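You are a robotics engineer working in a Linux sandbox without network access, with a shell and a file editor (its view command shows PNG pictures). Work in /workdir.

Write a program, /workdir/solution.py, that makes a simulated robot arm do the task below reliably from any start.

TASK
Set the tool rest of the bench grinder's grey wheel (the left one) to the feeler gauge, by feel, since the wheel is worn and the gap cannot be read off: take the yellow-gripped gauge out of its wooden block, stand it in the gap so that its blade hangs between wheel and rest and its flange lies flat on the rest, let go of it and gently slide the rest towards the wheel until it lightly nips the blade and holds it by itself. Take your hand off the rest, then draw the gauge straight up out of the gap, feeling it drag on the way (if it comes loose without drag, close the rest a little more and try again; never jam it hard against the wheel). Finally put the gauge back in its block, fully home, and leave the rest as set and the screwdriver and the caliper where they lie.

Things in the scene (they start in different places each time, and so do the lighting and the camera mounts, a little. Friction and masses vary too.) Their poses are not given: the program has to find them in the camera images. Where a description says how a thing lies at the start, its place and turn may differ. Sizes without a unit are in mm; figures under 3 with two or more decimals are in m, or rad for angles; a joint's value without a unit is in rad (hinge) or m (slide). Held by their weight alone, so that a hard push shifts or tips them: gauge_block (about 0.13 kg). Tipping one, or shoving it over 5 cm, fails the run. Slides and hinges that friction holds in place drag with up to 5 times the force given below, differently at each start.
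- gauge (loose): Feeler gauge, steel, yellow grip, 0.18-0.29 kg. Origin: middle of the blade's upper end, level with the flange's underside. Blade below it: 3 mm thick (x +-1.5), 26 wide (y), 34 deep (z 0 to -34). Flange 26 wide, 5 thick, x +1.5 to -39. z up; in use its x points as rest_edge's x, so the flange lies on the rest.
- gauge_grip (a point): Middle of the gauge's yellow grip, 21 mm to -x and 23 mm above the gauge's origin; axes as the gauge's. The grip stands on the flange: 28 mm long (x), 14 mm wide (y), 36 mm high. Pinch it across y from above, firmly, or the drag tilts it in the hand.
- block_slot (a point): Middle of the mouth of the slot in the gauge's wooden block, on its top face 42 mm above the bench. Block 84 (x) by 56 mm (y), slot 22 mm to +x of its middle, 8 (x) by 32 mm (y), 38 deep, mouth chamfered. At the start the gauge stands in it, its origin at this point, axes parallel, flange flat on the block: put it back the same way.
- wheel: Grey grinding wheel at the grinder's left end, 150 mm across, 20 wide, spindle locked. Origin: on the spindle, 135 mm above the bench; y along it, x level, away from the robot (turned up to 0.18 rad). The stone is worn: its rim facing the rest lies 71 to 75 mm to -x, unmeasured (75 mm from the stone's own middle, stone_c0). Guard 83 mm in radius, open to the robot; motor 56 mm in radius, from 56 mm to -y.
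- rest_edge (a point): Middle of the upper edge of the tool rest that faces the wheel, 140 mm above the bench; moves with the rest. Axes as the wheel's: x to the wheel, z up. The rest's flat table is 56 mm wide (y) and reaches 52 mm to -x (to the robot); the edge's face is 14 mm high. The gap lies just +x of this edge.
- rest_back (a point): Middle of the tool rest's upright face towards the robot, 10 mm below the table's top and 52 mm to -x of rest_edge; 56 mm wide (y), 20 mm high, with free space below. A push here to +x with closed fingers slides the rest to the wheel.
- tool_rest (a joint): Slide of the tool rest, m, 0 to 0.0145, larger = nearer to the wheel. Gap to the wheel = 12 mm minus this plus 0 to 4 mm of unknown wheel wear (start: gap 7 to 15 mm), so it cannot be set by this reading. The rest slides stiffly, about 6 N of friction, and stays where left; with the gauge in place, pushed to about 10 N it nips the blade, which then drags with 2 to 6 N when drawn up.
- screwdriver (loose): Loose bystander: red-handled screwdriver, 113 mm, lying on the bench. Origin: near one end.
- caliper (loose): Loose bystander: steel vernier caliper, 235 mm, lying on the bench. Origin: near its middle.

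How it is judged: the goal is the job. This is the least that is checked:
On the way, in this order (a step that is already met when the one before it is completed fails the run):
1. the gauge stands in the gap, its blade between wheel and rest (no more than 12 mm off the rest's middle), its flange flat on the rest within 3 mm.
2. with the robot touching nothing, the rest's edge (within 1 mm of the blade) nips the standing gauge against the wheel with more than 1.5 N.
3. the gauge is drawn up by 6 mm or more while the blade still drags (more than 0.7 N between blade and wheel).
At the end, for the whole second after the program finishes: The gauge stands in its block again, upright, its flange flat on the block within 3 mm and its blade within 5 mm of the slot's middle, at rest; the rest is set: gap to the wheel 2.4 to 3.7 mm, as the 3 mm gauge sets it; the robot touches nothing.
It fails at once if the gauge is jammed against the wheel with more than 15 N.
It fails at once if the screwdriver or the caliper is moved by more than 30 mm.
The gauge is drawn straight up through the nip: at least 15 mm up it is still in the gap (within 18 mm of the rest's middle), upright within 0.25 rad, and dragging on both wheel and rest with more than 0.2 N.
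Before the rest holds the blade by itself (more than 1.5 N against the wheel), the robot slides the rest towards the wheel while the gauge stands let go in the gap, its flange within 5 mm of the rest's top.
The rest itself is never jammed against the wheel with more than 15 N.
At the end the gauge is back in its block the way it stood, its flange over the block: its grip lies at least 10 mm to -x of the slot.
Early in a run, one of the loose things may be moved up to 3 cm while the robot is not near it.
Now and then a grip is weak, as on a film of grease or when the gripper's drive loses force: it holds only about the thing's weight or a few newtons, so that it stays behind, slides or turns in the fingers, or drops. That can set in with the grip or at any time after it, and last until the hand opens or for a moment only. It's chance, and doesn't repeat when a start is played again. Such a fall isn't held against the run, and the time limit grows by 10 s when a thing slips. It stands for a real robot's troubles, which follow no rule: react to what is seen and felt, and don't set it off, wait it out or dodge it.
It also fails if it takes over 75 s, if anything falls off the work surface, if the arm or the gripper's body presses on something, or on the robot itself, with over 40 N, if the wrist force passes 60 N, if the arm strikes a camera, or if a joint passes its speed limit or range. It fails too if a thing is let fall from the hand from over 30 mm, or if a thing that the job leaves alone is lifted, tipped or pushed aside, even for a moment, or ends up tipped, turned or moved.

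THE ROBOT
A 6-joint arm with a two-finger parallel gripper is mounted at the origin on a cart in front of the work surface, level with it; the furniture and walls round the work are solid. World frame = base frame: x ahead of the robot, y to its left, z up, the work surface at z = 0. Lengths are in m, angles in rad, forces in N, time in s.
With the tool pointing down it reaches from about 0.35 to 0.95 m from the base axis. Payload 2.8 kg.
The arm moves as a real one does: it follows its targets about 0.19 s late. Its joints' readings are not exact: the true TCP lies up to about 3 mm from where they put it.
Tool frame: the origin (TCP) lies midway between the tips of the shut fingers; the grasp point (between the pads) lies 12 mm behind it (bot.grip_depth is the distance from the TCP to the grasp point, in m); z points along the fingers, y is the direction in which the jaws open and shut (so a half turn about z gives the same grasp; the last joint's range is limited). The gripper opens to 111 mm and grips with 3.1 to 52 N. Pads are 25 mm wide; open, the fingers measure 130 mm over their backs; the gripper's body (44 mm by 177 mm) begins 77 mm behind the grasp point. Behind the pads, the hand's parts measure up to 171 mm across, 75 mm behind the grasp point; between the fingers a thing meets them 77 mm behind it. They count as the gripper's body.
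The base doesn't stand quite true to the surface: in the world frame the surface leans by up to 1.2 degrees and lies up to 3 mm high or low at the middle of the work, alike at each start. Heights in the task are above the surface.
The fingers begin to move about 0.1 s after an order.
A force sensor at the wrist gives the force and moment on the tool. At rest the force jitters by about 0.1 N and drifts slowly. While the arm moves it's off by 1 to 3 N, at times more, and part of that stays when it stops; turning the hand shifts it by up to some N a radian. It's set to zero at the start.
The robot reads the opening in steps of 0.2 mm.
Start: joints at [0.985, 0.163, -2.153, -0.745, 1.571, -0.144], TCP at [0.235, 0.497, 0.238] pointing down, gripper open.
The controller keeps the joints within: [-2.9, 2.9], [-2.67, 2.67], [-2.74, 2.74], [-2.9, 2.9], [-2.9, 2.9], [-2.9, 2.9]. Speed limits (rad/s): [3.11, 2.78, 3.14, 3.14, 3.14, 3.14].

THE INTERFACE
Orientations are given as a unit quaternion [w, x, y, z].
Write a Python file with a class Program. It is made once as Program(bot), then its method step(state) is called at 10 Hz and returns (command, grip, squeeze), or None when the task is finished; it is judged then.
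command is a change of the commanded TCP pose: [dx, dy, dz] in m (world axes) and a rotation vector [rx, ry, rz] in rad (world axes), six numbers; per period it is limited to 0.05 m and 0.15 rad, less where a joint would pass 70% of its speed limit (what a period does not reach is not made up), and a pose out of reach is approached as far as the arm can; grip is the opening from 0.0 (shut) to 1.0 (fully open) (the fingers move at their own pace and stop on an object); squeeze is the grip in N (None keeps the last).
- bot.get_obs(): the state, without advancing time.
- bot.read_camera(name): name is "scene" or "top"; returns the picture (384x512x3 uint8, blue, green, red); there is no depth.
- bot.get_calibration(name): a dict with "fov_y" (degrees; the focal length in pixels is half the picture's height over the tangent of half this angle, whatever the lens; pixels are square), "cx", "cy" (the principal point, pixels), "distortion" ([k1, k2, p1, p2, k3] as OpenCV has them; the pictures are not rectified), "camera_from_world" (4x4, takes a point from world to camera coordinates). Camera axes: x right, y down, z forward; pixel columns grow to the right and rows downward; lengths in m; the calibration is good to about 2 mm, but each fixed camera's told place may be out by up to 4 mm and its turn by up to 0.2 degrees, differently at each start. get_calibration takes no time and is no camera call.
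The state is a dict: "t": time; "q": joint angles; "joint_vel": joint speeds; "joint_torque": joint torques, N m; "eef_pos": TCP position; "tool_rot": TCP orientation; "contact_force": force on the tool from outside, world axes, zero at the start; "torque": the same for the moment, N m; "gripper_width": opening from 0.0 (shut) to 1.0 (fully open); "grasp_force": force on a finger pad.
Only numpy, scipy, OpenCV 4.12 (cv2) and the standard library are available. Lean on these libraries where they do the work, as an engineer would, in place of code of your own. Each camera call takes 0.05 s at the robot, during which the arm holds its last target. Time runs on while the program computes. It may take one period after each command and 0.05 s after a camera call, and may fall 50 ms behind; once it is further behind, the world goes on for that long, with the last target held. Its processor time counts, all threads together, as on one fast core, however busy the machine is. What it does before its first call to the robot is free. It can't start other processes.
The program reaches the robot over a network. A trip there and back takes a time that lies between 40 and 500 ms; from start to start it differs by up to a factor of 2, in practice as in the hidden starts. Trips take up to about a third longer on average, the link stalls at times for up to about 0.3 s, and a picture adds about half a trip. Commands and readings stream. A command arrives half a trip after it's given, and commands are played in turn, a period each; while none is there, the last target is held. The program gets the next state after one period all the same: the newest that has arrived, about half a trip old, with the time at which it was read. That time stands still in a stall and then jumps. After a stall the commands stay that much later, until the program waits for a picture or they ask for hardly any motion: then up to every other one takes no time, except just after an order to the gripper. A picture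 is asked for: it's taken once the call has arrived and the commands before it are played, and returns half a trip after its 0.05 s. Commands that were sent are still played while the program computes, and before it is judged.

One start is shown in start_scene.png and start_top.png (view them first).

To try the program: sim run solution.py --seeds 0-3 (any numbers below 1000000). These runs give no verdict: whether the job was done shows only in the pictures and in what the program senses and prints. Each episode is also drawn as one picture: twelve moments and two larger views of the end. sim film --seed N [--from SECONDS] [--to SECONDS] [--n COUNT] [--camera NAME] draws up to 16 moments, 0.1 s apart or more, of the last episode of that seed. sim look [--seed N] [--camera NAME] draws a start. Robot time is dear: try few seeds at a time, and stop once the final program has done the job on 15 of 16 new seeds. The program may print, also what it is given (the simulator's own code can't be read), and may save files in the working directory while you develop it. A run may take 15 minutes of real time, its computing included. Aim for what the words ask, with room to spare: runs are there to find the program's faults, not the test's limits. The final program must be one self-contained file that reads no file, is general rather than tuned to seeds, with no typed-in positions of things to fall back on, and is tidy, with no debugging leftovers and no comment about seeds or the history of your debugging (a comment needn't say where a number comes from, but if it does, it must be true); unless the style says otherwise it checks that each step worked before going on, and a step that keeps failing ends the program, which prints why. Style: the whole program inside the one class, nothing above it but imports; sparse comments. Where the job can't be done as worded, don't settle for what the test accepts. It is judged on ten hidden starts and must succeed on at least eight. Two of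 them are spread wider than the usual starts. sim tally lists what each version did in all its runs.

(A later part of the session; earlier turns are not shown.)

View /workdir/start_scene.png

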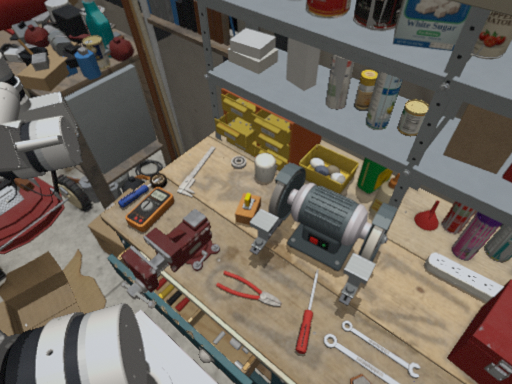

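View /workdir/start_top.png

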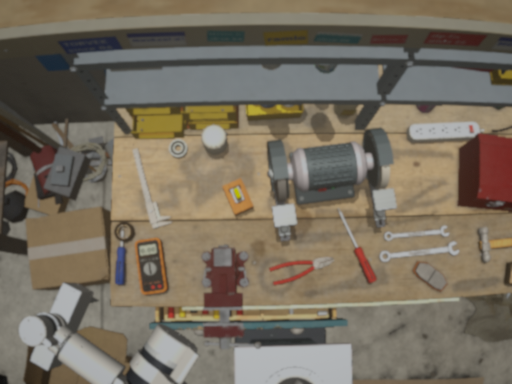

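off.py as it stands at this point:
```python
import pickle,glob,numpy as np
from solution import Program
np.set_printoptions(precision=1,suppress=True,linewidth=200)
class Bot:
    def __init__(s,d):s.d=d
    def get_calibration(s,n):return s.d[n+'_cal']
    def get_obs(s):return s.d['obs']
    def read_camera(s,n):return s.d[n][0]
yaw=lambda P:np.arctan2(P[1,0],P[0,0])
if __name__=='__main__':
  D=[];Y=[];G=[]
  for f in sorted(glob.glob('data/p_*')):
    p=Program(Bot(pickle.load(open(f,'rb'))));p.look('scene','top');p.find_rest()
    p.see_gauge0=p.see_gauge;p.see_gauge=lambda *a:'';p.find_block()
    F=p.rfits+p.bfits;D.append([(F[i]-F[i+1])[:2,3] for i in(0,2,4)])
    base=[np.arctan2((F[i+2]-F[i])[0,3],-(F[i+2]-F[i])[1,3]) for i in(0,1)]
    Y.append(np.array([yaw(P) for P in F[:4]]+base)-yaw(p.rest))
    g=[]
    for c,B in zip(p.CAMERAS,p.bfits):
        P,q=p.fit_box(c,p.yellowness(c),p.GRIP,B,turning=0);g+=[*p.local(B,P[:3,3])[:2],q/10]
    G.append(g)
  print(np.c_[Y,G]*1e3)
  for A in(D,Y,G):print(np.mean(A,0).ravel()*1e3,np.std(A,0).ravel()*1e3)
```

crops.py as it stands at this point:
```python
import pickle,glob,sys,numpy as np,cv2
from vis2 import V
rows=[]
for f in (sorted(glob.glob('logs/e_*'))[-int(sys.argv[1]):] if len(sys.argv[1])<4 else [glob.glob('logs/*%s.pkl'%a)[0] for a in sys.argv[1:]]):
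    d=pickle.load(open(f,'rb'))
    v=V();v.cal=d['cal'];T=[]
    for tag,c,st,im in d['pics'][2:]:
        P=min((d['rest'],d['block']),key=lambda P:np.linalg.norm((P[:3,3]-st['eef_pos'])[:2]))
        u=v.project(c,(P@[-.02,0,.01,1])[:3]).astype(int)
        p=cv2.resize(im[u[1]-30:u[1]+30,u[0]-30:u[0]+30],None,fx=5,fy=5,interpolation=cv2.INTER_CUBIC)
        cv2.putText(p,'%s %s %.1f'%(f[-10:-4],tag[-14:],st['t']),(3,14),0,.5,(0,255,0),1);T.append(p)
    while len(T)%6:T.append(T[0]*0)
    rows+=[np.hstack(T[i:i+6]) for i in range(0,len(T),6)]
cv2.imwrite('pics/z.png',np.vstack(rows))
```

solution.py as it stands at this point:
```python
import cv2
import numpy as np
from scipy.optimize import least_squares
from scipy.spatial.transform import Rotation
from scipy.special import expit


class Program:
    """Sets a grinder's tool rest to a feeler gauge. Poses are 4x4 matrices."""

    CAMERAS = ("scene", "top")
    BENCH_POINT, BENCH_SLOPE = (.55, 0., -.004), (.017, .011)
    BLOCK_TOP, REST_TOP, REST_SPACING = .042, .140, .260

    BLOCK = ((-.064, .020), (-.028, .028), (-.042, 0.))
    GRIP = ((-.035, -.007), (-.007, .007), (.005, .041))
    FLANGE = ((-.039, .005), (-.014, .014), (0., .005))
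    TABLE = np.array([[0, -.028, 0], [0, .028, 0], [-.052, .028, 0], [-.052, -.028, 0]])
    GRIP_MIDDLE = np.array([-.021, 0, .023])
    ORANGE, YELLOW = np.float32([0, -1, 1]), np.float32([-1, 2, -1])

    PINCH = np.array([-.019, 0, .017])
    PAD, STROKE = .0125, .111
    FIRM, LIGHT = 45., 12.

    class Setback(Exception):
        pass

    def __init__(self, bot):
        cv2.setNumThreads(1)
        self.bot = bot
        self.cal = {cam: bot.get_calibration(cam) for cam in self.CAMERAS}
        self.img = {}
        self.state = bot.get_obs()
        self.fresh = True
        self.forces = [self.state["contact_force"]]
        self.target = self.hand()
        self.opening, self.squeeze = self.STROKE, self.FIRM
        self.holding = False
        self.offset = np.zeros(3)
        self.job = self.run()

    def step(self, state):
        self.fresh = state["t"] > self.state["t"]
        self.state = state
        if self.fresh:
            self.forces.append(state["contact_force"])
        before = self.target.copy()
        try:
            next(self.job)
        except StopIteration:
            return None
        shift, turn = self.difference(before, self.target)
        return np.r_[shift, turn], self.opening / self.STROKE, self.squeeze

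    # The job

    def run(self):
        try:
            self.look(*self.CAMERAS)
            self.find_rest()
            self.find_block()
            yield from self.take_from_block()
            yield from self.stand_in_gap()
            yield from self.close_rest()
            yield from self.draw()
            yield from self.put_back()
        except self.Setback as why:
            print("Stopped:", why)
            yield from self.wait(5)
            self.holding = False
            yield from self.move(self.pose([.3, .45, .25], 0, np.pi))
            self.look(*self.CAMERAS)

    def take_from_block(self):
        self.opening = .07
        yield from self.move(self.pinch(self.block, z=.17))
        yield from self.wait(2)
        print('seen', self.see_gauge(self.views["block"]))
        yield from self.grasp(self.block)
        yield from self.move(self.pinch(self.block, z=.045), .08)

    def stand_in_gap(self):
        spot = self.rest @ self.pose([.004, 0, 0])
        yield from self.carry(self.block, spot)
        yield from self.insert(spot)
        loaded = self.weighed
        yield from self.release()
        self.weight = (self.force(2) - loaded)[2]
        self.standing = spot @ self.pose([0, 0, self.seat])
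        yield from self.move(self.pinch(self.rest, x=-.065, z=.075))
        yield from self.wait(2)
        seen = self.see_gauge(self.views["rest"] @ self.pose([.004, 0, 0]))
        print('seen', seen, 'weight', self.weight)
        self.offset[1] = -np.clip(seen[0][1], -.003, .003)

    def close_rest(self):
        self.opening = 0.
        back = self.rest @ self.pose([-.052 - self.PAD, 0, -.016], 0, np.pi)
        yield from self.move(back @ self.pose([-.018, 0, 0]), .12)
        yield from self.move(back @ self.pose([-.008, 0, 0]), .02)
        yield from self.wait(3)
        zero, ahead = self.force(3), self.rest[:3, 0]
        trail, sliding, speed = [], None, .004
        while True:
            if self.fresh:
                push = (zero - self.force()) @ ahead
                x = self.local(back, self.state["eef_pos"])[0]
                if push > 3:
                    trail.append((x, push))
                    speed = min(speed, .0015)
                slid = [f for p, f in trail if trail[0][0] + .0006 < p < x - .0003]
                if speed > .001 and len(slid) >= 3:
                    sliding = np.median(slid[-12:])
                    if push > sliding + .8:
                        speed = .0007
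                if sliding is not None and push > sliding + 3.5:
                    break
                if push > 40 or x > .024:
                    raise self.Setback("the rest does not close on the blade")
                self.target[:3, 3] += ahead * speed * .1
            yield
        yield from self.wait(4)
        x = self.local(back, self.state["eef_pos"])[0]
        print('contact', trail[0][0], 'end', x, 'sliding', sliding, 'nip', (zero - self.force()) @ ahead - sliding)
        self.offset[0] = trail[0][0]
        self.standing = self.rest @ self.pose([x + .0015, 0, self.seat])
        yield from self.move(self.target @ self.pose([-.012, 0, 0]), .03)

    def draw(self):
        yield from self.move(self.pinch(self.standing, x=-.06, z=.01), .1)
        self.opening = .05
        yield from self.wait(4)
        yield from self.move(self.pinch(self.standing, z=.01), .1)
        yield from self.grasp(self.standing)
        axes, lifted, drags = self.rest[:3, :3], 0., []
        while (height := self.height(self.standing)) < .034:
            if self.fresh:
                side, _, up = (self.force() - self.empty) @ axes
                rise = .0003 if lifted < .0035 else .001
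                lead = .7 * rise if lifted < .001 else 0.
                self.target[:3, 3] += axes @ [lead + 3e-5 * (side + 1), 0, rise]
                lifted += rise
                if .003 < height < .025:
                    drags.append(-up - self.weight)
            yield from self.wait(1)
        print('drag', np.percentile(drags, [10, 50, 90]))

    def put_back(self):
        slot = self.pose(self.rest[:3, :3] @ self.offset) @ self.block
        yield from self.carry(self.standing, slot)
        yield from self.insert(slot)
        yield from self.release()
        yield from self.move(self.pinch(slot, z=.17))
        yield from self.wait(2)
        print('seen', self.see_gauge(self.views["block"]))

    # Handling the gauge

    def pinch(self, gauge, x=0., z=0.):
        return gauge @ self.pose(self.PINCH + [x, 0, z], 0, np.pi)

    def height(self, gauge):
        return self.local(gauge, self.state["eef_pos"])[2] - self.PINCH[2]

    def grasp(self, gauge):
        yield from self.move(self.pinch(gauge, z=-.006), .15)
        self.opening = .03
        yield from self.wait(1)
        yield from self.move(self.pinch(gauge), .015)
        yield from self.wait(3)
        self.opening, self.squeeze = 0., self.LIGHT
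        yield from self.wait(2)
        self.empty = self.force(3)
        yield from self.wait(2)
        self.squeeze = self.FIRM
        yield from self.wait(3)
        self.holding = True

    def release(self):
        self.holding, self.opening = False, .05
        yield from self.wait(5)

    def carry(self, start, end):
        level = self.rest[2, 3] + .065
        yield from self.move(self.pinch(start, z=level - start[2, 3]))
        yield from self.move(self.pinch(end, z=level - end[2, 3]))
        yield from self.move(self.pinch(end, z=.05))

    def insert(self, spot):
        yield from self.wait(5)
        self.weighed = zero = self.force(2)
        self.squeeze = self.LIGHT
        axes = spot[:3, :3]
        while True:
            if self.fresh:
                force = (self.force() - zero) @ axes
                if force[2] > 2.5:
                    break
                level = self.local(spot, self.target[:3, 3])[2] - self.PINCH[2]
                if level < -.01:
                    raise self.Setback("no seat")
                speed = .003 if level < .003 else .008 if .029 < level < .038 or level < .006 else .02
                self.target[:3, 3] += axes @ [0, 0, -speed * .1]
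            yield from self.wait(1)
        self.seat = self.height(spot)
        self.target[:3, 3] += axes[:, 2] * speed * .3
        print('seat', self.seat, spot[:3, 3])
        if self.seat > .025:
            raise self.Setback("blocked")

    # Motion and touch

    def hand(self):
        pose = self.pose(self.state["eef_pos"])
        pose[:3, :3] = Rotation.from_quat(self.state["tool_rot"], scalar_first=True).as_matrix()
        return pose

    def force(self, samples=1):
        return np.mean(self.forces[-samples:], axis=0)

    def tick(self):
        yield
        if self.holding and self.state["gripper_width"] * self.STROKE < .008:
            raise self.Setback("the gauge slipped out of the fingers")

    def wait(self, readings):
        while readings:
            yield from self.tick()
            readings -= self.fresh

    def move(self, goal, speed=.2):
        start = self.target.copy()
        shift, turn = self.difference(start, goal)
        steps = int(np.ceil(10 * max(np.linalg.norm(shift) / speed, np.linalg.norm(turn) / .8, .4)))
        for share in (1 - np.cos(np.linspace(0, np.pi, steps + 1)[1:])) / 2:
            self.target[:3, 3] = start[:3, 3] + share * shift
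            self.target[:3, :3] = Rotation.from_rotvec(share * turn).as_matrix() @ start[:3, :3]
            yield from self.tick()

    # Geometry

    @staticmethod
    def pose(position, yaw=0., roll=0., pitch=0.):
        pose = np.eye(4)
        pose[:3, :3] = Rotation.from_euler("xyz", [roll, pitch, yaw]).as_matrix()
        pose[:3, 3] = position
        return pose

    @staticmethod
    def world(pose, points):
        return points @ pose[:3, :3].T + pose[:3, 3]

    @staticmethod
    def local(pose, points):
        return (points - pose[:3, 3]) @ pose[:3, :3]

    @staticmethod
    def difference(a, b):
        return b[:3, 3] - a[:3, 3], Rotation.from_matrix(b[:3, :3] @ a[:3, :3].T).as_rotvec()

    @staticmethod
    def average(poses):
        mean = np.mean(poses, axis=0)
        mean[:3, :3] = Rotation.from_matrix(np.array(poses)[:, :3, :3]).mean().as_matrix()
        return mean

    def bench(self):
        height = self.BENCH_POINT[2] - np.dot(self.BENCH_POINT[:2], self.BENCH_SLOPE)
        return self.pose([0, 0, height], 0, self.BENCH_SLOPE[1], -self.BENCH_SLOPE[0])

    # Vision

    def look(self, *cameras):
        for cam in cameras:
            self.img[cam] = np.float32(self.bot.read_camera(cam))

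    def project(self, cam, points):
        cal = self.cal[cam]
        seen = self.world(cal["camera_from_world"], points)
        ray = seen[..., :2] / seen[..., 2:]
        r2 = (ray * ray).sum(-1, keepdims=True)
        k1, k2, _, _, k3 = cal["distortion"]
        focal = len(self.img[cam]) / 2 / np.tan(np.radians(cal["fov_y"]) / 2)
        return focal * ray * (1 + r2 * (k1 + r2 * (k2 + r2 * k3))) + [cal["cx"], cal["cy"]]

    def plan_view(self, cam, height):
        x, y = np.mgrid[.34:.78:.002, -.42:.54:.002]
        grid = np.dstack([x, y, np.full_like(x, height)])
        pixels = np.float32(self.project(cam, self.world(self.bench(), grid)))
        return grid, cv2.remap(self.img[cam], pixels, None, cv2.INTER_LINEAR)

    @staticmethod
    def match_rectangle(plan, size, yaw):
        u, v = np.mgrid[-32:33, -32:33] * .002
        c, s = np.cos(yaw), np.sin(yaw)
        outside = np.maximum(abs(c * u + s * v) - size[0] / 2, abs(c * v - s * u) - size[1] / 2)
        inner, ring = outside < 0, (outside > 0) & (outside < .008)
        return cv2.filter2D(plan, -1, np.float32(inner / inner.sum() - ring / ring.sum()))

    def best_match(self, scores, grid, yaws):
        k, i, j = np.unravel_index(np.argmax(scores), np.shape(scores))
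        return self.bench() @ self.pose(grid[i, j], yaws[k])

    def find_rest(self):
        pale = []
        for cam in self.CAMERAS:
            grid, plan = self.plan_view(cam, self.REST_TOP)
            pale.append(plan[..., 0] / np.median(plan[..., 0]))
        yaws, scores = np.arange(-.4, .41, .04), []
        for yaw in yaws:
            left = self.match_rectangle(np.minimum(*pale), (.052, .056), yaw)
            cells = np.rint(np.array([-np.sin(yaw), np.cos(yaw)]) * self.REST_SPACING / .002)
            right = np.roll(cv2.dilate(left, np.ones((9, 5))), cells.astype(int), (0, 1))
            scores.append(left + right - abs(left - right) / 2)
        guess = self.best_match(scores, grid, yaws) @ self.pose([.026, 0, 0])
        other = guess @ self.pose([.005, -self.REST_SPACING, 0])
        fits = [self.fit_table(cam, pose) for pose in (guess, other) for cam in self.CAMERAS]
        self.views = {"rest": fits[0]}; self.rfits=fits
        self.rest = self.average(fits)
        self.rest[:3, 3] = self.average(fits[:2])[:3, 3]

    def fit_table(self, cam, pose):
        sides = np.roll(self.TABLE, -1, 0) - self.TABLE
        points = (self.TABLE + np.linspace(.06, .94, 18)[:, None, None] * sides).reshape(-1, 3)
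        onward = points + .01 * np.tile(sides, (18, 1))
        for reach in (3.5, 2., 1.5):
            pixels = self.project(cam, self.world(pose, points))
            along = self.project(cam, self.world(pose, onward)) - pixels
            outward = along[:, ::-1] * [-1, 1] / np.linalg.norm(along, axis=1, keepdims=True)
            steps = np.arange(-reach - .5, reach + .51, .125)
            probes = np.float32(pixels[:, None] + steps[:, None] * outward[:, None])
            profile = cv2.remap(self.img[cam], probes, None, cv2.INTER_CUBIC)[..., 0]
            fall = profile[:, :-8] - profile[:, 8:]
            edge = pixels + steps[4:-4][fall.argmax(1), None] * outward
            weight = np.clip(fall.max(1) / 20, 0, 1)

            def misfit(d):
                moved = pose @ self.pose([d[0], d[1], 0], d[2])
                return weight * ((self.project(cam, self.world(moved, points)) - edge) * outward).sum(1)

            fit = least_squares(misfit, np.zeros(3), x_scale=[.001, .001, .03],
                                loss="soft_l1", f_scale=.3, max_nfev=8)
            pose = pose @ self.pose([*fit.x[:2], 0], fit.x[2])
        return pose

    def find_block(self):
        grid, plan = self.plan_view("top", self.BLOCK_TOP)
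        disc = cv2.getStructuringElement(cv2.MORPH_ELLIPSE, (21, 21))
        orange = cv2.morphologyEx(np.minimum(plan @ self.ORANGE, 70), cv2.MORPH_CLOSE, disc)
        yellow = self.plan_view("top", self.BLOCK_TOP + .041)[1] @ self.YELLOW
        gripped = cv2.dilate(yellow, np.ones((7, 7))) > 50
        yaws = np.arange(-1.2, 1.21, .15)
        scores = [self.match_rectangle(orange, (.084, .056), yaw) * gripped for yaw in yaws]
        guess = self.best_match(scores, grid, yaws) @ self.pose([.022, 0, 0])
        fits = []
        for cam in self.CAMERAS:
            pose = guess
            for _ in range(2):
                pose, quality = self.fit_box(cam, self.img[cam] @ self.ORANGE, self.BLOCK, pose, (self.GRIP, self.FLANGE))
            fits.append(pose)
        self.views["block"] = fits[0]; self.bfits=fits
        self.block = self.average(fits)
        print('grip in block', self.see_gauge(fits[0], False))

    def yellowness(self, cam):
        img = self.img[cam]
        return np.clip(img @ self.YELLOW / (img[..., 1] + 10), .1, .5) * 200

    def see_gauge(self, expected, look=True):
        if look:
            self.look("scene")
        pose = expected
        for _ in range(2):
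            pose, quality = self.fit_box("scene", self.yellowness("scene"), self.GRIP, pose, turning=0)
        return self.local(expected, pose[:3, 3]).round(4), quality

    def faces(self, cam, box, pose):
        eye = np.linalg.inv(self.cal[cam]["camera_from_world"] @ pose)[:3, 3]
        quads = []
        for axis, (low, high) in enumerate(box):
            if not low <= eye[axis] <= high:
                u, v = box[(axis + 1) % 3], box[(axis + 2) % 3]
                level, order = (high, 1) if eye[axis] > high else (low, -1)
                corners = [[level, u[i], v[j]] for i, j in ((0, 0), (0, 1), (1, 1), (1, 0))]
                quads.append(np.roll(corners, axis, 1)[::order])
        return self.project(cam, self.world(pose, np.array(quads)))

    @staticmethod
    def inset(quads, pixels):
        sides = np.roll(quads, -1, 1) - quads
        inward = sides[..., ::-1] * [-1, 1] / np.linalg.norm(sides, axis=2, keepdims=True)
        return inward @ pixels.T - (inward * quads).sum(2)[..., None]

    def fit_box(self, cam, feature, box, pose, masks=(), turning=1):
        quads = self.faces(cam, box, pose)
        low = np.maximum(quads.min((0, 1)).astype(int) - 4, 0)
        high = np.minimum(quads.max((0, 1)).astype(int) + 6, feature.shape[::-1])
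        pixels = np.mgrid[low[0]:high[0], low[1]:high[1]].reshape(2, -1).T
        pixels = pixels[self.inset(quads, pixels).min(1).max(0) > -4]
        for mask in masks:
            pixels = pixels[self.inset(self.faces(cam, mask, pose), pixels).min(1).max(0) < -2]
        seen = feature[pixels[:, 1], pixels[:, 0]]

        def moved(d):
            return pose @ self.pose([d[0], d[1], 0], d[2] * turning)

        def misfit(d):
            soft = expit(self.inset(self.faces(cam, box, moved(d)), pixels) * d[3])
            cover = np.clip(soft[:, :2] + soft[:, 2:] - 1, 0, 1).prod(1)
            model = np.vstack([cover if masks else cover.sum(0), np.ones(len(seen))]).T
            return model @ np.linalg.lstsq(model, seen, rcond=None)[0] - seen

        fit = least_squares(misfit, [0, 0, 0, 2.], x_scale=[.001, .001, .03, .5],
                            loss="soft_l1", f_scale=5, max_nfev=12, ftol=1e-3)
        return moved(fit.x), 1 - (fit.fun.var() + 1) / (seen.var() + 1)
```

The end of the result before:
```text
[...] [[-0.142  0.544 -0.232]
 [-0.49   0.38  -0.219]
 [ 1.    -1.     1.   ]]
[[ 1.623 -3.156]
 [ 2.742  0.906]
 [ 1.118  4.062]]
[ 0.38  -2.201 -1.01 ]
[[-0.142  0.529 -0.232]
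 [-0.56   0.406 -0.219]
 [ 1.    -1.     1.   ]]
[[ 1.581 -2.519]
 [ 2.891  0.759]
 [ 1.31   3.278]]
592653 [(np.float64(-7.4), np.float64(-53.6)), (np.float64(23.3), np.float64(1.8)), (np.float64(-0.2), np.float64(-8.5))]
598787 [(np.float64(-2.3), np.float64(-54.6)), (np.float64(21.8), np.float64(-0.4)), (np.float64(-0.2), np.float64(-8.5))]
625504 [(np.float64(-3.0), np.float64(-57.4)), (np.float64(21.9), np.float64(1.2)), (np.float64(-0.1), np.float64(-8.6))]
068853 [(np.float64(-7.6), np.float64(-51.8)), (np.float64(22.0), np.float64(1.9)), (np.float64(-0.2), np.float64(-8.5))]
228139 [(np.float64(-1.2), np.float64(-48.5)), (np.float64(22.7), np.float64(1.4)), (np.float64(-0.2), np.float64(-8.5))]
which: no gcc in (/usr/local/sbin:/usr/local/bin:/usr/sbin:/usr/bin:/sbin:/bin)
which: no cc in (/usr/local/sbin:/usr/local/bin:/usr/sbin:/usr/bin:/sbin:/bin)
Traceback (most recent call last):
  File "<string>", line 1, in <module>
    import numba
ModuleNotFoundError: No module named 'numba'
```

```bash
cd /workdir; cat > exp2.py <<'E'
Dev=Program
class Program(Dev):
    def draw(self):
        axes=self.rest[:3,:3]
        L=[l for l in self.log if l['tag'].endswith('insert')][-25:-5]
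        bias=np.median([(l['eef_pos']-l['cmd'])@axes for l in L],0);print('bias',bias)
        yield from self.move(self.pinch(self.standing, x=-.06,z=-.006), .1)
        self.opening = .04
        yield from self.wait(3)
        z=0;yaw=0
        for lead,delay in self.trials:
            g=self.standing@self.pose([0,0,z],yaw)
            yield from self.move(self.pinch(g,x=-.003,z=-.007), .06)
            self.opening=.022
            yield from self.move(self.pinch(g), .015)
            yield from self.wait(3)
            self.opening,self.squeeze=0,self.FIRM
            yield from self.wait(1)
            self.empty=self.force(3)
            z0=self.height(self.standing);out=[];e=lead;up_=0
            for i in range(16):
                side,lat,up=(self.force()-self.empty)@axes
                tz=self.state['torque']@axes[:,2]-lat*.019
                out.append((side,up,tz*100,(self.height(self.standing)-z0)*1e3))
                x=self.local(g,self.state['eef_pos'])[0]-self.PINCH[0]-bias[0] if i>1 else 0
                up_+=.0004*(delay<=i<delay+9)
                yaw+=.015*tz
                self.target=self.standing@self.pose([0,0,z],yaw)@self.pose(self.PINCH+[x+e,0,up_+e],0,np.pi,-3*e)
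                e=.65*e+2.5e-5*(side+1)
                yield from self.wait(1)
            np.set_printoptions(precision=1,suppress=True,linewidth=200)
            print(lead,delay,'yaw',round(yaw,4));print(np.array(out).T)
            z+=self.height(self.standing)-z0
            self.opening=.03
            yield from self.wait(3)
            yield from self.move(self.pinch(self.standing@self.pose([0,0,z],yaw),x=-.02,z=-.005),.05)
        raise self.Setback('end of trial')
    trials=[(.0016,2),(.0016,1),(.001,2),(.001,1),(.0016,0),(.0013,1)]
E
cat solution.py devtail.py exp2.py > dev.py; sim run dev.py --seeds 2-2
```

```text
seed 2: ran (55.52 s, 0.28 s of it while the program computed)
  peaks (forces smoothed over 0.04 s; joint_speed as a share of its limit): {'wrist_N': 21.56, 'joint_speed': 0.33}
  printed:
    grip in block (array([0.005 , 0.0016, 0.    ]), np.float64(0.6872861813584659))
    seen (array([0.0038, 0.0014, 0.    ]), np.float64(0.6980668289039359))
    seat 0.0010863198750818807 [0.52266355 0.05503842 0.13617038]
    seen (array([ 0.0028,  0.0049, -0.    ]), np.float64(0.5678996262542542)) weight 2.127382485847636
    contact -0.0020032040067853546 end 0.0061096588305308355 sliding 11.889592734288613 nip 5.0556636710935265
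    bias [ 0.00030471 -0.00010464  0.00618797]
    0.0016 2 yaw -0.0032
    [[-0.1  0.1  0.  -3.6 -4.8  1.8  1.5 -0.1 -0.6 -0.8 -0.8 -0.6 -0.7 -1.1 -0.8 -1.1]
     [-0.3 -0.5 -0.5 -0.1 -0.6 -9.4 -8.7 -8.3 -7.9 -7.7 -7.6 -8.  -8.4 -8.2 -8.1 -8. ]
     [-1.1 -0.6 -1.2 -7.  -9.3 -9.  -6.5 -3.5 -2.  -0.1  3.6  4.   2.6  3.3  2.7  2.5]
     [ 0.   0.2  0.2  0.2  0.2  0.4  0.8  1.2  1.7  2.1  2.4  2.9  3.2  3.5  4.   4. ]]
    0.0016 1 yaw -0.0056
    [[  0.2  -0.    0.1  -1.1  -0.6   3.5   1.2   1.    0.8   1.    0.2  -0.2   0.1  -0.8  -1.2  -1. ]
     [ -0.   -0.1   0.   -1.7  -6.8 -10.3  -9.7  -9.6  -9.8  -9.7  -9.3  -9.4  -9.5  -9.4  -9.4  -9.2]
     [ -2.   -0.1  -0.8  -1.5  -1.3  -2.1  -1.    0.2  -1.6  -1.7   0.1  -0.7  -1.3   1.1  -1.9  -1.4]
     [  0.   -0.   -0.1   0.    0.    0.3   0.9   1.3   1.7   2.1   2.4   2.8   3.    3.6   3.8   3.8]]
    0.001 2 yaw -0.0047
    [[  0.1   0.1  -0.2  -1.3  -1.7   2.3   5.1   4.5   4.8   4.6   3.6   3.4   3.    1.9   1.5   1.2]
     [ -0.1   0.2  -0.1  -1.3  -1.6  -8.7  -9.9  -9.9 -10.1 -10.4 -10.1  -9.9 -10.1 -10.  -10.2 -10.3]
     [  0.5   1.    0.6   1.5  -0.9   1.3   0.5   0.4   0.9   0.5   2.9   0.1  -0.1  -0.6  -1.8  -0.6]
     [  0.    0.    0.    0.1   0.    0.1   1.    1.2   1.5   1.8   2.3   2.8   3.3   3.7   3.9   3.9]]
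    0.001 1 yaw -0.0041
    [[ -0.2  -0.1  -0.2  -0.9   5.7   4.4   3.9   3.4   2.9   2.2   1.4   1.1   0.5  -0.1   0.3  -0.2]
     [ -0.1  -0.4  -0.3  -2.4 -11.2 -10.8 -10.7 -10.6 -10.7 -10.5 -10.3 -10.3 -10.   -9.6  -9.9 -10. ]
     [ -1.6  -0.3   2.2  -3.3  -1.3   0.6   1.2   2.1  -0.1   0.9  -0.1   1.8  -0.5  -0.4   1.6   1.4]
     [  0.   -0.   -0.   -0.    0.    0.6   1.1   1.6   2.    2.4   2.8   3.2   3.6   3.8   3.9   3.9]]
    0.0016 0 yaw -0.0032
    [[ -0.   -0.1  -0.6   4.3   2.2   1.8   1.4   1.2   0.4   0.1  -0.3  -0.4  -0.7  -0.6  -1.9  -2.6]
     [ -0.1   0.2  -0.6 -10.9 -10.1 -10.1 -10.1 -10.4  -9.8  -9.9 -10.1  -9.7  -9.7  -9.7  -8.4  -7.7]
     [ -1.4   0.   -1.7  -0.9   0.3  -0.6   0.6   0.4   1.3   1.    1.2   2.4   1.5  -0.5   0.9   1.1]
     [  0.   -0.1  -0.1   0.    0.5   1.    1.4   1.7   2.3   2.8   3.    3.5   3.7   3.8   3.8   3.9]]
    0.0013 1 yaw -0.0053
    [[ -0.3  -0.    0.1  -0.5   4.6   3.9   3.6   3.    2.8   2.3   1.6   1.1   0.4   0.1   0.1  -0.3]
     [ -0.3  -0.1  -1.7  -4.6 -11.6 -11.7 -11.5 -11.8 -12.  -11.4 -11.  -10.8 -11.2 -10.6 -10.9 -10.9]
     [  2.    1.3  -3.   -1.8  -1.1  -2.4  -1.7  -2.8   0.4  -3.1  -2.2  -2.2  -0.1   1.9   1.2   0.1]
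     [  0.    0.    0.    0.1   0.1   0.5   1.1   1.6   2.1   2.4   2.8   3.3   3.7   3.9   3.9   3.9]]
    Stopped: end of trial
    /workdir/logs/e_1799216534714596944.pkl
seed 2 drawn, picture: /workdir/pics/film_19_2.png
1 run
```

```bash
cd /workdir; cp solution.py old1.py; python3 - <<'E'
s=open('solution.py').read()
head=s[:s.index('    CAMERAS =')]
geom=s[s.index('    # Geometry'):s.index('    def find_rest')]
table=s[s.index('    def fit_table'):s.index('    def find_block')]
faces=s[s.index('    def faces'):s.index('    def fit_box')]
table=table.replace("        return pose\n","""        if np.mean(weight * (abs(fit.fun) < .7)) < .5:
            raise self.Setback("the tool rests are not seen clearly")
        return pose
""")
body='''    CAMERAS = ("scene", "top")
    BENCH_POINT, BENCH_SLOPE = (.55, 0., -.0035), (.017, .011)  # the cell's measured lean
    BLOCK_TOP, REST_TOP = .042, .140
    RIGHT_REST = np.array([.008, -.259, 0])  # from the left one

    # Shapes, about the slot, the gauge's origin and the rest's edge
    BLOCK = ((-.064, .020), (-.028, .028), (-.042, 0.))
    GRIP = ((-.035, -.007), (-.007, .007), (.005, .041))
    FLANGE = ((-.039, .005), (-.014, .014), (0., .005))
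    TABLE = np.array([[0, -.028, 0], [0, .028, 0], [-.052, .028, 0], [-.052, -.028, 0]])
    GRIP_MIDDLE = np.mean(GRIP, axis=1)
    ORANGE, YELLOW = np.float32([0, -1, 1]), np.float32([-1, 2, -1])

    PINCH = np.array([-.019, 0, .017])  # the TCP in the gauge's frame
    HALF_PAD, STROKE = .0125, .111
    FIRM, YIELDING = 45., 18.
    ATTEMPTS = 4

    class Setback(Exception):
        """A step did not work."""

    def __init__(self, bot):
        cv2.setNumThreads(1)
        self.bot = bot
        self.cal = {cam: dict(bot.get_calibration(cam)) for cam in self.CAMERAS}
        self.img, self.yellow_axis, self.clutter = {}, {}, {}
        self.state, self.fresh = bot.get_obs(), True
        self.forces = [self.state["contact_force"]]
        self.home = self.pose(self.state["eef_pos"])
        self.home[:3, :3] = Rotation.from_quat(self.state["tool_rot"], scalar_first=True).as_matrix()
        self.target = self.home.copy()
        self.opening, self.squeeze = self.STROKE, self.FIRM

        self.rest = self.block = self.gauge = None
        self.place = None  # of the gauge: "block", "hand", "gap" or unknown
        self.nipped = self.proven = False
        self.sliding_force = self.rest_travel = None
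        self.nip_force = 3.
        self.weight = self.sag = 0.
        self.camera_error = np.zeros(3)  # felt minus seen, in the rest's axes
        self.servo_error = 0.  # read minus commanded, along the rest's x
        self.job = self.run()

    def step(self, state):
        self.fresh = state["t"] > self.state["t"]
        self.state = state
        if self.fresh:
            self.forces.append(state["contact_force"])
        before = self.target.copy()
        try:
            next(self.job)
        except StopIteration:
            return None
        shift, turn = self.difference(before, self.target)
        return np.r_[shift, turn], self.opening / self.STROKE, self.squeeze

    # The job

    def run(self):
        for _ in range(self.ATTEMPTS):
            try:
                while not (self.proven and self.place == "block"):
                    yield from self.next_stage()
                print("Done: the rest is set and the gauge is back in its block.")
                return
            except self.Setback as setback:
                why = str(setback)
                print(f"Setback at {self.state['t']:.1f} s: {why}.")
        print(f"Giving up: {why}.")

    def next_stage(self):
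        if self.place == "block":
            return self.take_from_block()
        if self.place == "hand":
            return self.put_back() if self.proven else self.stand_in_gap()
        if self.place == "gap":
            return self.draw() if self.nipped else self.close_rest()
        return self.survey()

    def survey(self):
        first = not self.clutter
        if not first:
            self.opening = .06
            yield from self.wait(3)
            yield from self.travel(self.home)
            yield from self.wait(2)
        self.look(*self.CAMERAS)
        if first:
            self.find_rest()
        self.find_block()
        if first:
            self.learn_colours()
        grip = self.see_grip(self.CAMERAS, self.block, np.eye(3)) + self.GRIP_MIDDLE
        x, y, z = self.local(self.rest, self.world(self.block, grip)) - self.GRIP_MIDDLE
        if np.linalg.norm(grip - self.GRIP_MIDDLE) < .009:
            self.place = "block"
        elif -.003 < x < .02 and abs(y) < .012 and -.006 < z < .032:
            self.place, self.proven = "gap", False
            self.gauge = self.in_gap(y + self.camera_error[1], z if z > .003 else 0.)
        else:
            raise self.Setback("the gauge has fallen over")

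    def take_from_block(self):
        self.opening = .07
        yield from self.check_block()
        yield from self.move(self.pinch(self.block, x=-.003, z=.04))
        yield from self.grasp(self.block)
        yield from self.wait(4)
        if self.state["grasp_force"] < 10 or not .011 < self.width() < .017:
            self.place = None
            raise self.Setback("no firm hold on the gauge")
        self.place = "hand"
        yield from self.move(self.pinch(self.block, z=.04), .06)

    def stand_in_gap(self):
        spot = self.in_gap()
        self.gauge, loaded = yield from self.insert(spot, [(x, 0) for x in (0, .005, -.005, .01, -.01)])
        yield from self.release()
        self.weight = np.clip((self.force(2) - loaded)[2], 1.7, 2.9)
        shift = yield from self.check_gap([[1, 0, 0], [0, 1, 0]])
        if np.linalg.norm(shift) > .012:
            raise self.Setback("the gauge does not stand in the gap")
        self.camera_error[1] = -np.clip(.7 * shift[1], -.003, .003)
        self.place = "gap"

    def close_rest(self):
        """Slides the rest until the push rises above the force that merely slides it."""
        first = self.rest_travel is None
        back = self.rest @ self.pose([-.052 - self.HALF_PAD, 0, -.015], roll=np.pi)
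        start, speed = (-.008, .004) if first else (self.rest_travel - .0025, .0008)
        self.opening, self.squeeze = 0., self.FIRM
        yield from self.travel(back @ self.pose([-.018, 0, 0]))
        yield from self.move(back @ self.pose([start, 0, 0]), .02)
        yield from self.wait(3)
        zero, ahead, trail = self.force(3), self.rest[:3, 0], []
        while True:
            push = (zero - self.force()) @ ahead
            x = self.local(back, self.state["eef_pos"])[0]
            if push > 3:
                trail.append((x, push))
                speed = min(speed, .0015)
            else:
                trail.clear()
            slid = [force for at, force in trail if trail[0][0] + .0006 < at < x - .0003]
            if speed > .001 and len(slid) >= 3:
                self.sliding_force = np.median(slid[-12:])
                if push > self.sliding_force + .8:
                    speed = .0008
            if self.sliding_force and push > self.sliding_force + self.nip_force:
                break
            if np.linalg.norm(self.force()) > 54 or x > .022:
                yield from self.move(self.target @ self.pose([-.012, 0, 0]), .03)
                raise self.Setback("the rest does not close on the blade")
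            self.target[:3, 3] += ahead * speed * .1
            yield from self.wait(1)
        yield from self.wait(3)
        self.rest_travel = self.local(back, self.state["eef_pos"])[0]
        if first:
            self.camera_error[0] = trail[0][0]
        self.gauge = self.in_gap(*self.local(self.rest, self.gauge[:3, 3])[1:])
        self.nipped = True
        yield from self.move(self.target @ self.pose([-.012, 0, 0]), .03)

    def draw(self):
        behind = self.pinch(self.gauge, x=-.06, z=-.006)
        yield from self.travel(behind)
        self.opening = .04
        yield from self.wait(3)
        yield from self.grasp(self.gauge)
        empty, axes = self.force(3), self.rest[:3, :3]
        raised = self.local(self.rest, self.gauge[:3, 3])[2]
        lead, lift, twist, drags = .0015, 0., 0., []
        for beat in range(150):
            side, across, up = (self.force() - empty) @ axes
            x, _, z = self.local(self.gauge, self.state["eef_pos"]) - self.PINCH
            if beat > 4:
                self.place = "hand"
            if z > .002:
                drags.append(-up - self.weight)
            slack = len(drags) >= 4 and np.median(drags[-4:]) < 1
            if slack and raised + z < .024:
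                yield from self.stand_again(empty - [0, 0, self.weight])
                raise self.Setback("the gauge came up without drag")
            if raised + z > (.034 if slack else .056):
                break
            # A downward load bends the arm backwards, which would drag the rest open. The
            # target therefore leads forwards and upwards, and gives way to push and twist.
            lift += 0. if beat < 2 else .0004 if beat < 9 else .001
            twist += .015 * (self.state["torque"] @ axes[:, 2] + across * self.PINCH[0])
            follow = x - self.servo_error if beat > 1 else 0.
            tcp = self.PINCH + [follow + lead, 0, lift + lead]
            self.target = self.gauge @ self.pose(yaw=twist) @ self.pose(tcp, roll=np.pi, pitch=-3 * lead)
            lead = .65 * lead + 2.5e-5 * (side + 1)
            yield from self.wait(1)
        else:
            yield from self.release()
            raise self.Setback("the gauge cannot be drawn up")
        self.sag = max(raised + z - .036, 0.)
        self.proven = True

    def stand_again(self, zero):
        self.gauge = self.in_gap(self.local(self.rest, self.gauge[:3, 3])[1])
        yield from self.lower(self.gauge, zero, .001)
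        yield from self.release()
        raised = (yield from self.check_gap([[0, 0, 1]]))[2]
        if raised > .004:
            self.gauge = self.gauge @ self.pose([0, 0, min(raised, .025)])
        self.place, self.nipped = "gap", False
        self.nip_force += 1.

    def put_back(self):
        slot = self.pose(self.rest[:3, :3] @ self.camera_error) @ self.block
        search = [(0, 0), (.004, 0), (-.004, 0), (.008, 0), (-.008, 0), (0, .004), (0, -.004)]
        yield from self.insert(slot, search)
        yield from self.release()
        yield from self.check_block()
        self.place = "block"

    def check_block(self):
        self.place = None
        yield from self.move(self.pinch(self.block, z=.17))
        yield from self.wait(2)
        self.look("scene")
        if np.linalg.norm(self.see_grip(["scene"], self.block, np.eye(3)[:2])) > .007:
            raise self.Setback("the gauge is not where its block was seen")

    def check_gap(self, directions):
        yield from self.move(self.pinch(self.gauge, x=-.04, z=.03), .12)
        self.opening = 0.
        yield from self.move(self.pinch(self.rest, x=-.065, z=.085), .12)
        yield from self.wait(2)
        self.look("scene")
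        return self.see_grip(["scene"], self.gauge, np.array(directions))

    # Handling the gauge

    def in_gap(self, y=0., z=0.):
        x = .004 if self.rest_travel is None else self.rest_travel + .0015
        return self.rest @ self.pose([x, y, z])

    def pinch(self, gauge, x=0., z=0.):
        return gauge @ self.pose(self.PINCH + [x, 0, z], roll=np.pi)

    def grasp(self, gauge):
        """Comes up to the grip from below, so that the joints' friction is already reversed."""
        yield from self.move(self.pinch(gauge, x=-.003, z=-.007), .06)
        self.opening = .022
        yield from self.move(self.pinch(gauge), .015)
        yield from self.wait(3)
        self.opening, self.squeeze, self.sag = 0., self.FIRM, 0.
        yield from self.wait(1)

    def release(self):
        self.place, self.opening = None, .05
        yield from self.wait(5)

    def insert(self, opening, search):
        """Returns the pose at which the gauge came to stand and the force read while it hung."""
        opening = opening @ self.pose([0, 0, self.sag])
        yield from self.travel(self.pinch(opening, z=.05))
        hover = .05
        for x, y in search:
            spot = opening @ self.pose([x, y, 0])
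            yield from self.move(self.pinch(spot, z=hover), .05)
            yield from self.wait(3)
            zero = self.force(3)
            height = yield from self.lower(spot, zero, -.008 - self.sag)
            if height < .026:
                return spot @ self.pose([0, 0, np.clip(height, -.002, .002)]), zero
            hover = height + .008
            yield from self.move(self.pinch(spot, z=hover), .05)
        raise self.Setback("the blade does not find its opening")

    def lower(self, spot, zero, floor):
        """Lowers the gauge until it meets something and returns its height above the spot."""
        self.squeeze = self.YIELDING
        axes, blocked, errors = spot[:3, :3], 0, []
        while True:
            side, _, up = (self.force() - zero) @ axes
            asked = self.local(spot, self.target[:3, 3]) - self.PINCH
            reached = self.local(spot, self.state["eef_pos"]) - self.PINCH
            level = asked[2]
            blocked = blocked + 1 if up > (2. if level < .003 else 3.) else 0
            if blocked > 1 or up > 5 or level < floor:
                break
            if level < .02 and abs(side) < 1:
                errors.append(reached[0] - asked[0])
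            if not blocked:
                speed = .003 if level < .003 else .008 if level < .006 or .029 < level < .038 else .02
                give = 1e-4 * (side - np.clip(side, -1.2, 1.2))
                self.target[:3, 3] += axes @ [give, 0, -speed * .1]
            yield from self.wait(1)
        if len(errors) > 8 and not self.nipped:
            self.servo_error = np.median(errors)
        return reached[2]

    # Motion and touch

    def force(self, samples=1):
        return np.mean(self.forces[-samples:], axis=0)

    def width(self):
        return self.state["gripper_width"] * self.STROKE

    def tick(self):
        yield
        if self.place == "hand" and self.width() < .008:
            self.place = None
            raise self.Setback("the gauge slipped out of the fingers")

    def wait(self, readings):
        while readings:
            yield from self.tick()
            readings -= self.fresh

    def move(self, goal, speed=.22):
        start = self.target.copy()
        shift, turn = self.difference(start, goal)
        distance = np.linalg.norm(shift)
        acceleration = .8 if self.place == "hand" else 1.5
        duration = max(distance / speed, np.pi * np.sqrt(distance / 2 / acceleration),
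                       np.linalg.norm(turn) / .8, .4)
        for phase in np.linspace(0, np.pi, int(np.ceil(10 * duration)) + 1)[1:]:
            share = (1 - np.cos(phase)) / 2
            self.target[:3, 3] = start[:3, 3] + share * shift
            self.target[:3, :3] = Rotation.from_rotvec(share * turn).as_matrix() @ start[:3, :3]
            yield from self.tick()

    def travel(self, goal):
        """Moves to the goal, by way of a height that clears the rest if it is far off."""
        if np.linalg.norm((goal - self.target)[:2, 3]) > .02:
            for waypoint in (self.target.copy(), goal.copy()):
                waypoint[2, 3] = max(waypoint[2, 3], self.rest[2, 3] + .085 + self.sag)
                if np.linalg.norm(waypoint - self.target) > .001:
                    yield from self.move(waypoint)
        yield from self.move(goal)

'''
vision1='''    def find_rest(self):
        """Finds the pair of pale tables that both cameras see at the same height."""
        pale = []
        for cam in self.CAMERAS:
            grid, plan = self.plan_view(cam, self.REST_TOP)
            pale.append(plan[..., 0] / np.median(plan[..., 0]))
        yaws, scores = np.arange(-.4, .41, .04), []
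        for yaw in yaws:
            left = self.match_rectangle(np.minimum(*pale), (.052, .056), yaw)
            cells = np.rint(self.world(self.pose(yaw=yaw), self.RIGHT_REST)[:2] / .002)
            right = np.roll(cv2.dilate(left, np.ones((7, 5))), -cells.astype(int), (0, 1))
            scores.append(left + right - abs(left - right) / 2)
        guess = self.best_match(scores, grid, yaws) @ self.pose([.026, 0, 0])
        lefts = [self.fit_table(cam, guess) for cam in self.CAMERAS]
        rights = [self.fit_table(cam, guess @ self.pose(self.RIGHT_REST)) for cam in self.CAMERAS]
        rest = self.average(lefts + rights)
        rest[:3, 3] = self.average(lefts)[:3, 3]
        skew = self.local(rest, self.average(rights)[:3, 3]) - self.RIGHT_REST
        self.rest = rest @ self.pose(yaw=-skew[0] / self.RIGHT_REST[1] / 2)
        # Shift the cameras so that they agree on where the rest is.
        for cal, seen in zip(self.cal.values(), lefts):
            cal["camera_from_world"] = cal["camera_from_world"] @ self.pose((seen - rest)[:3, 3])

'''
vision2='''    def find_block(self):
        grid, plan = self.plan_view("top", self.BLOCK_TOP)
        disc = cv2.getStructuringElement(cv2.MORPH_ELLIPSE, (21, 21))
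        orange = cv2.morphologyEx(np.minimum(plan @ self.ORANGE, 70), cv2.MORPH_CLOSE, disc)
        if self.block is None:
            yellow = self.plan_view("top", self.BLOCK_TOP + self.GRIP[2][1])[1] @ self.YELLOW
            likely = cv2.dilate(yellow, np.ones((7, 7))) > 40
        else:
            likely = np.linalg.norm(grid - self.block[:3, 3], axis=2) < .08
        yaws = np.arange(-1.2, 1.21, .15)
        scores = [self.match_rectangle(orange, (.084, .056), yaw) * likely for yaw in yaws]
        guess = self.best_match(scores, grid, yaws) @ self.pose([.022, 0, 0])
        fits = [self.fit_block(cam, self.fit_block(cam, guess)[0]) for cam in self.CAMERAS]
        good = [pose for pose, quality in fits if quality > .7]
        if not good:
            raise self.Setback("the gauge's block is not seen clearly")
        self.block = self.average(good)

    def fit_block(self, cam, pose):
        """Fits a blurred drawing of the block's faces; returns the pose and the share explained."""
        quads = self.faces(cam, self.BLOCK, pose)
        low = np.maximum(quads.min((0, 1)).astype(int) - 4, 0)
        high = np.minimum(quads.max((0, 1)).astype(int) + 6, self.img[cam].shape[1::-1])
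        pixels = np.mgrid[low[0]:high[0], low[1]:high[1]].reshape(2, -1).T
        pixels = pixels[self.inset(quads, pixels).min(1).max(0) > -4]
        for part in (self.GRIP, self.FLANGE):
            pixels = pixels[self.inset(self.faces(cam, part, pose), pixels).min(1).max(0) < -2]
        seen = self.img[cam][pixels[:, 1], pixels[:, 0]] @ self.ORANGE

        def misfit(d):
            moved = pose @ self.pose([d[0], d[1], 0], d[2])
            soft = expit(self.inset(self.faces(cam, self.BLOCK, moved), pixels) * d[3])
            cover = np.clip(soft[:, :2] + soft[:, 2:] - 1, 0, 1).prod(1)
            drawing = np.vstack([cover, np.ones(len(seen))]).T
            return drawing @ np.linalg.lstsq(drawing, seen, rcond=None)[0] - seen

        fit = least_squares(misfit, [0, 0, 0, 2.], x_scale=[.001, .001, .03, .5],
                            loss="soft_l1", f_scale=5, max_nfev=12, ftol=1e-3)
        return pose @ self.pose([*fit.x[:2], 0], fit.x[2]), 1 - fit.fun.var() / seen.var()

'''
vision3='''    def learn_colours(self):
        """Finds the colour axis that is blind to steel and block, and the other yellow things."""
        for cam, img in self.img.items():
            spots = [self.world(self.rest, np.mean(self.TABLE, axis=0)),
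                     self.world(self.block, np.array([-.052, -.01, 0])),
                     self.world(self.block, self.GRIP_MIDDLE + [0, 0, .012])]
            pixels = self.project(cam, np.array(spots))
            steel, wood, grip = (cv2.getRectSubPix(img, (3, 3), tuple(p)).mean((0, 1)) for p in pixels)
            axis = np.cross(steel, wood)
            self.yellow_axis[cam] = axis * (grip[1] + 10) / (axis @ grip)
            clutter = cv2.dilate(np.uint8(self.yellowness(cam) > .5), np.ones((5, 5)))
            self.clutter[cam] = cv2.circle(clutter, pixels[2].astype(int), 18, 0, -1) > 0

    def yellowness(self, cam):
        img = self.img[cam]
        return np.clip(img @ self.yellow_axis[cam] / (img[..., 1] + 10) * 4 - 1.4, 0, 1)

    def see_grip(self, cameras, expected, directions):
        """Returns the shift of the gauge from the expected pose, along the given directions."""
        centres = []
        for cam in cameras:
            yellow = self.yellowness(cam) * ~self.clutter[cam]
            labels, count = ndimage.label(yellow > .3)
            sizes = ndimage.sum_labels(yellow, labels, np.arange(1, count + 1))
            if max(sizes, default=0) < 15:
                raise self.Setback("the gauge is not in sight")
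            centres.append(ndimage.center_of_mass(yellow, labels, sizes.argmax() + 1)[::-1])

        def misfit(d):
            middle = self.world(expected, self.GRIP_MIDDLE + d @ directions)
            return np.ravel([self.project(cam, middle) for cam in cameras]) - np.ravel(centres)

        return least_squares(misfit, np.zeros(len(directions)), method="lm").x @ directions
'''
geom=geom.replace("def pose(position,","def pose(position=0.,")
head=head.replace("from scipy.optimize","from scipy import ndimage\nfrom scipy.optimize")
open('solution.py','w').write(head+body+geom+vision1+table+vision2+faces+vision3)
E
cat > off.py <<'E'
import pickle,glob,numpy as np,cv2
from solution import Program
np.set_printoptions(precision=1,suppress=True,linewidth=200)
class Bot:
    def __init__(s,d):s.d=d
    def get_calibration(s,n):return s.d[n+'_cal']
    def get_obs(s):return s.d['obs']
    def read_camera(s,n):return s.d[n][0]
def start(d):
    p=Program(Bot(d));list(p.survey());return p
def fromlog(f):
    d=pickle.load(open(f,'rb'));P=d['pics']
    return d,start({'scene_cal':d['cal']['scene'],'top_cal':d['cal']['top'],'obs':P[0][2],'scene':[P[0][3]],'top':[P[1][3]]})
if __name__=='__main__':
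  G=[];T=[]
  def tile(p,c,P):
    u=p.project(c,p.world(P,p.GRIP_MIDDLE)).astype(int);sl=np.s_[u[1]-20:u[1]+20,u[0]-20:u[0]+20]
    T.append(np.hstack([p.img[c][sl],np.dstack([p.yellowness(c)[sl]*255]*3)]))
  for f in sorted(glob.glob('data/p_*')):
    p=start(pickle.load(open(f,'rb')))
    G.append(np.r_[p.see_grip(p.CAMERAS,p.block,np.eye(3)),p.see_grip(['scene'],p.block,np.eye(3)[:2])[:2],p.see_grip(['top'],p.block,np.eye(3)[:2])[:2],[m.mean()/10 for m in p.clutter.values()]]*1e3)
    for c in p.CAMERAS:tile(p,c,p.block)
  print(np.array(G),np.mean(G,0),np.std(G,0))
  for f in sorted(glob.glob('logs/e_*'))[1:5]:
    d,p=fromlog(f)
    for tag,c,st,im in d['pics'][2:]:
        if tag:
            p.img[c]=im.astype('f');P=p.rest if 'gap' in tag else p.block
            print(tag,p.see_grip([c],P,np.eye(3)[:2])*1e3);tile(p,c,P)
  while len(T)%6:T.append(T[0]*0)
  cv2.imwrite('pics/z.png',cv2.resize(np.vstack([np.hstack(T[i:i+6]) for i in range(0,len(T),6)]).astype('u1'),None,fx=4,fy=4,interpolation=0))
E
python3 off.py
```

View /workdir/pics/z.png

```text
Traceback (most recent call last):
  File "/workdir/off.py", line 20, in <module>
    p=start(pickle.load(open(f,'rb')))
  File "/workdir/off.py", line 10, in start
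    p=Program(Bot(d));list(p.survey());return p
                      ~~~~^^^^^^^^^^^^
  File "/workdir/solution.py", line 112, in survey
    raise self.Setback("the gauge has fallen over")
solution.Program.Setback: the gauge has fallen over
```

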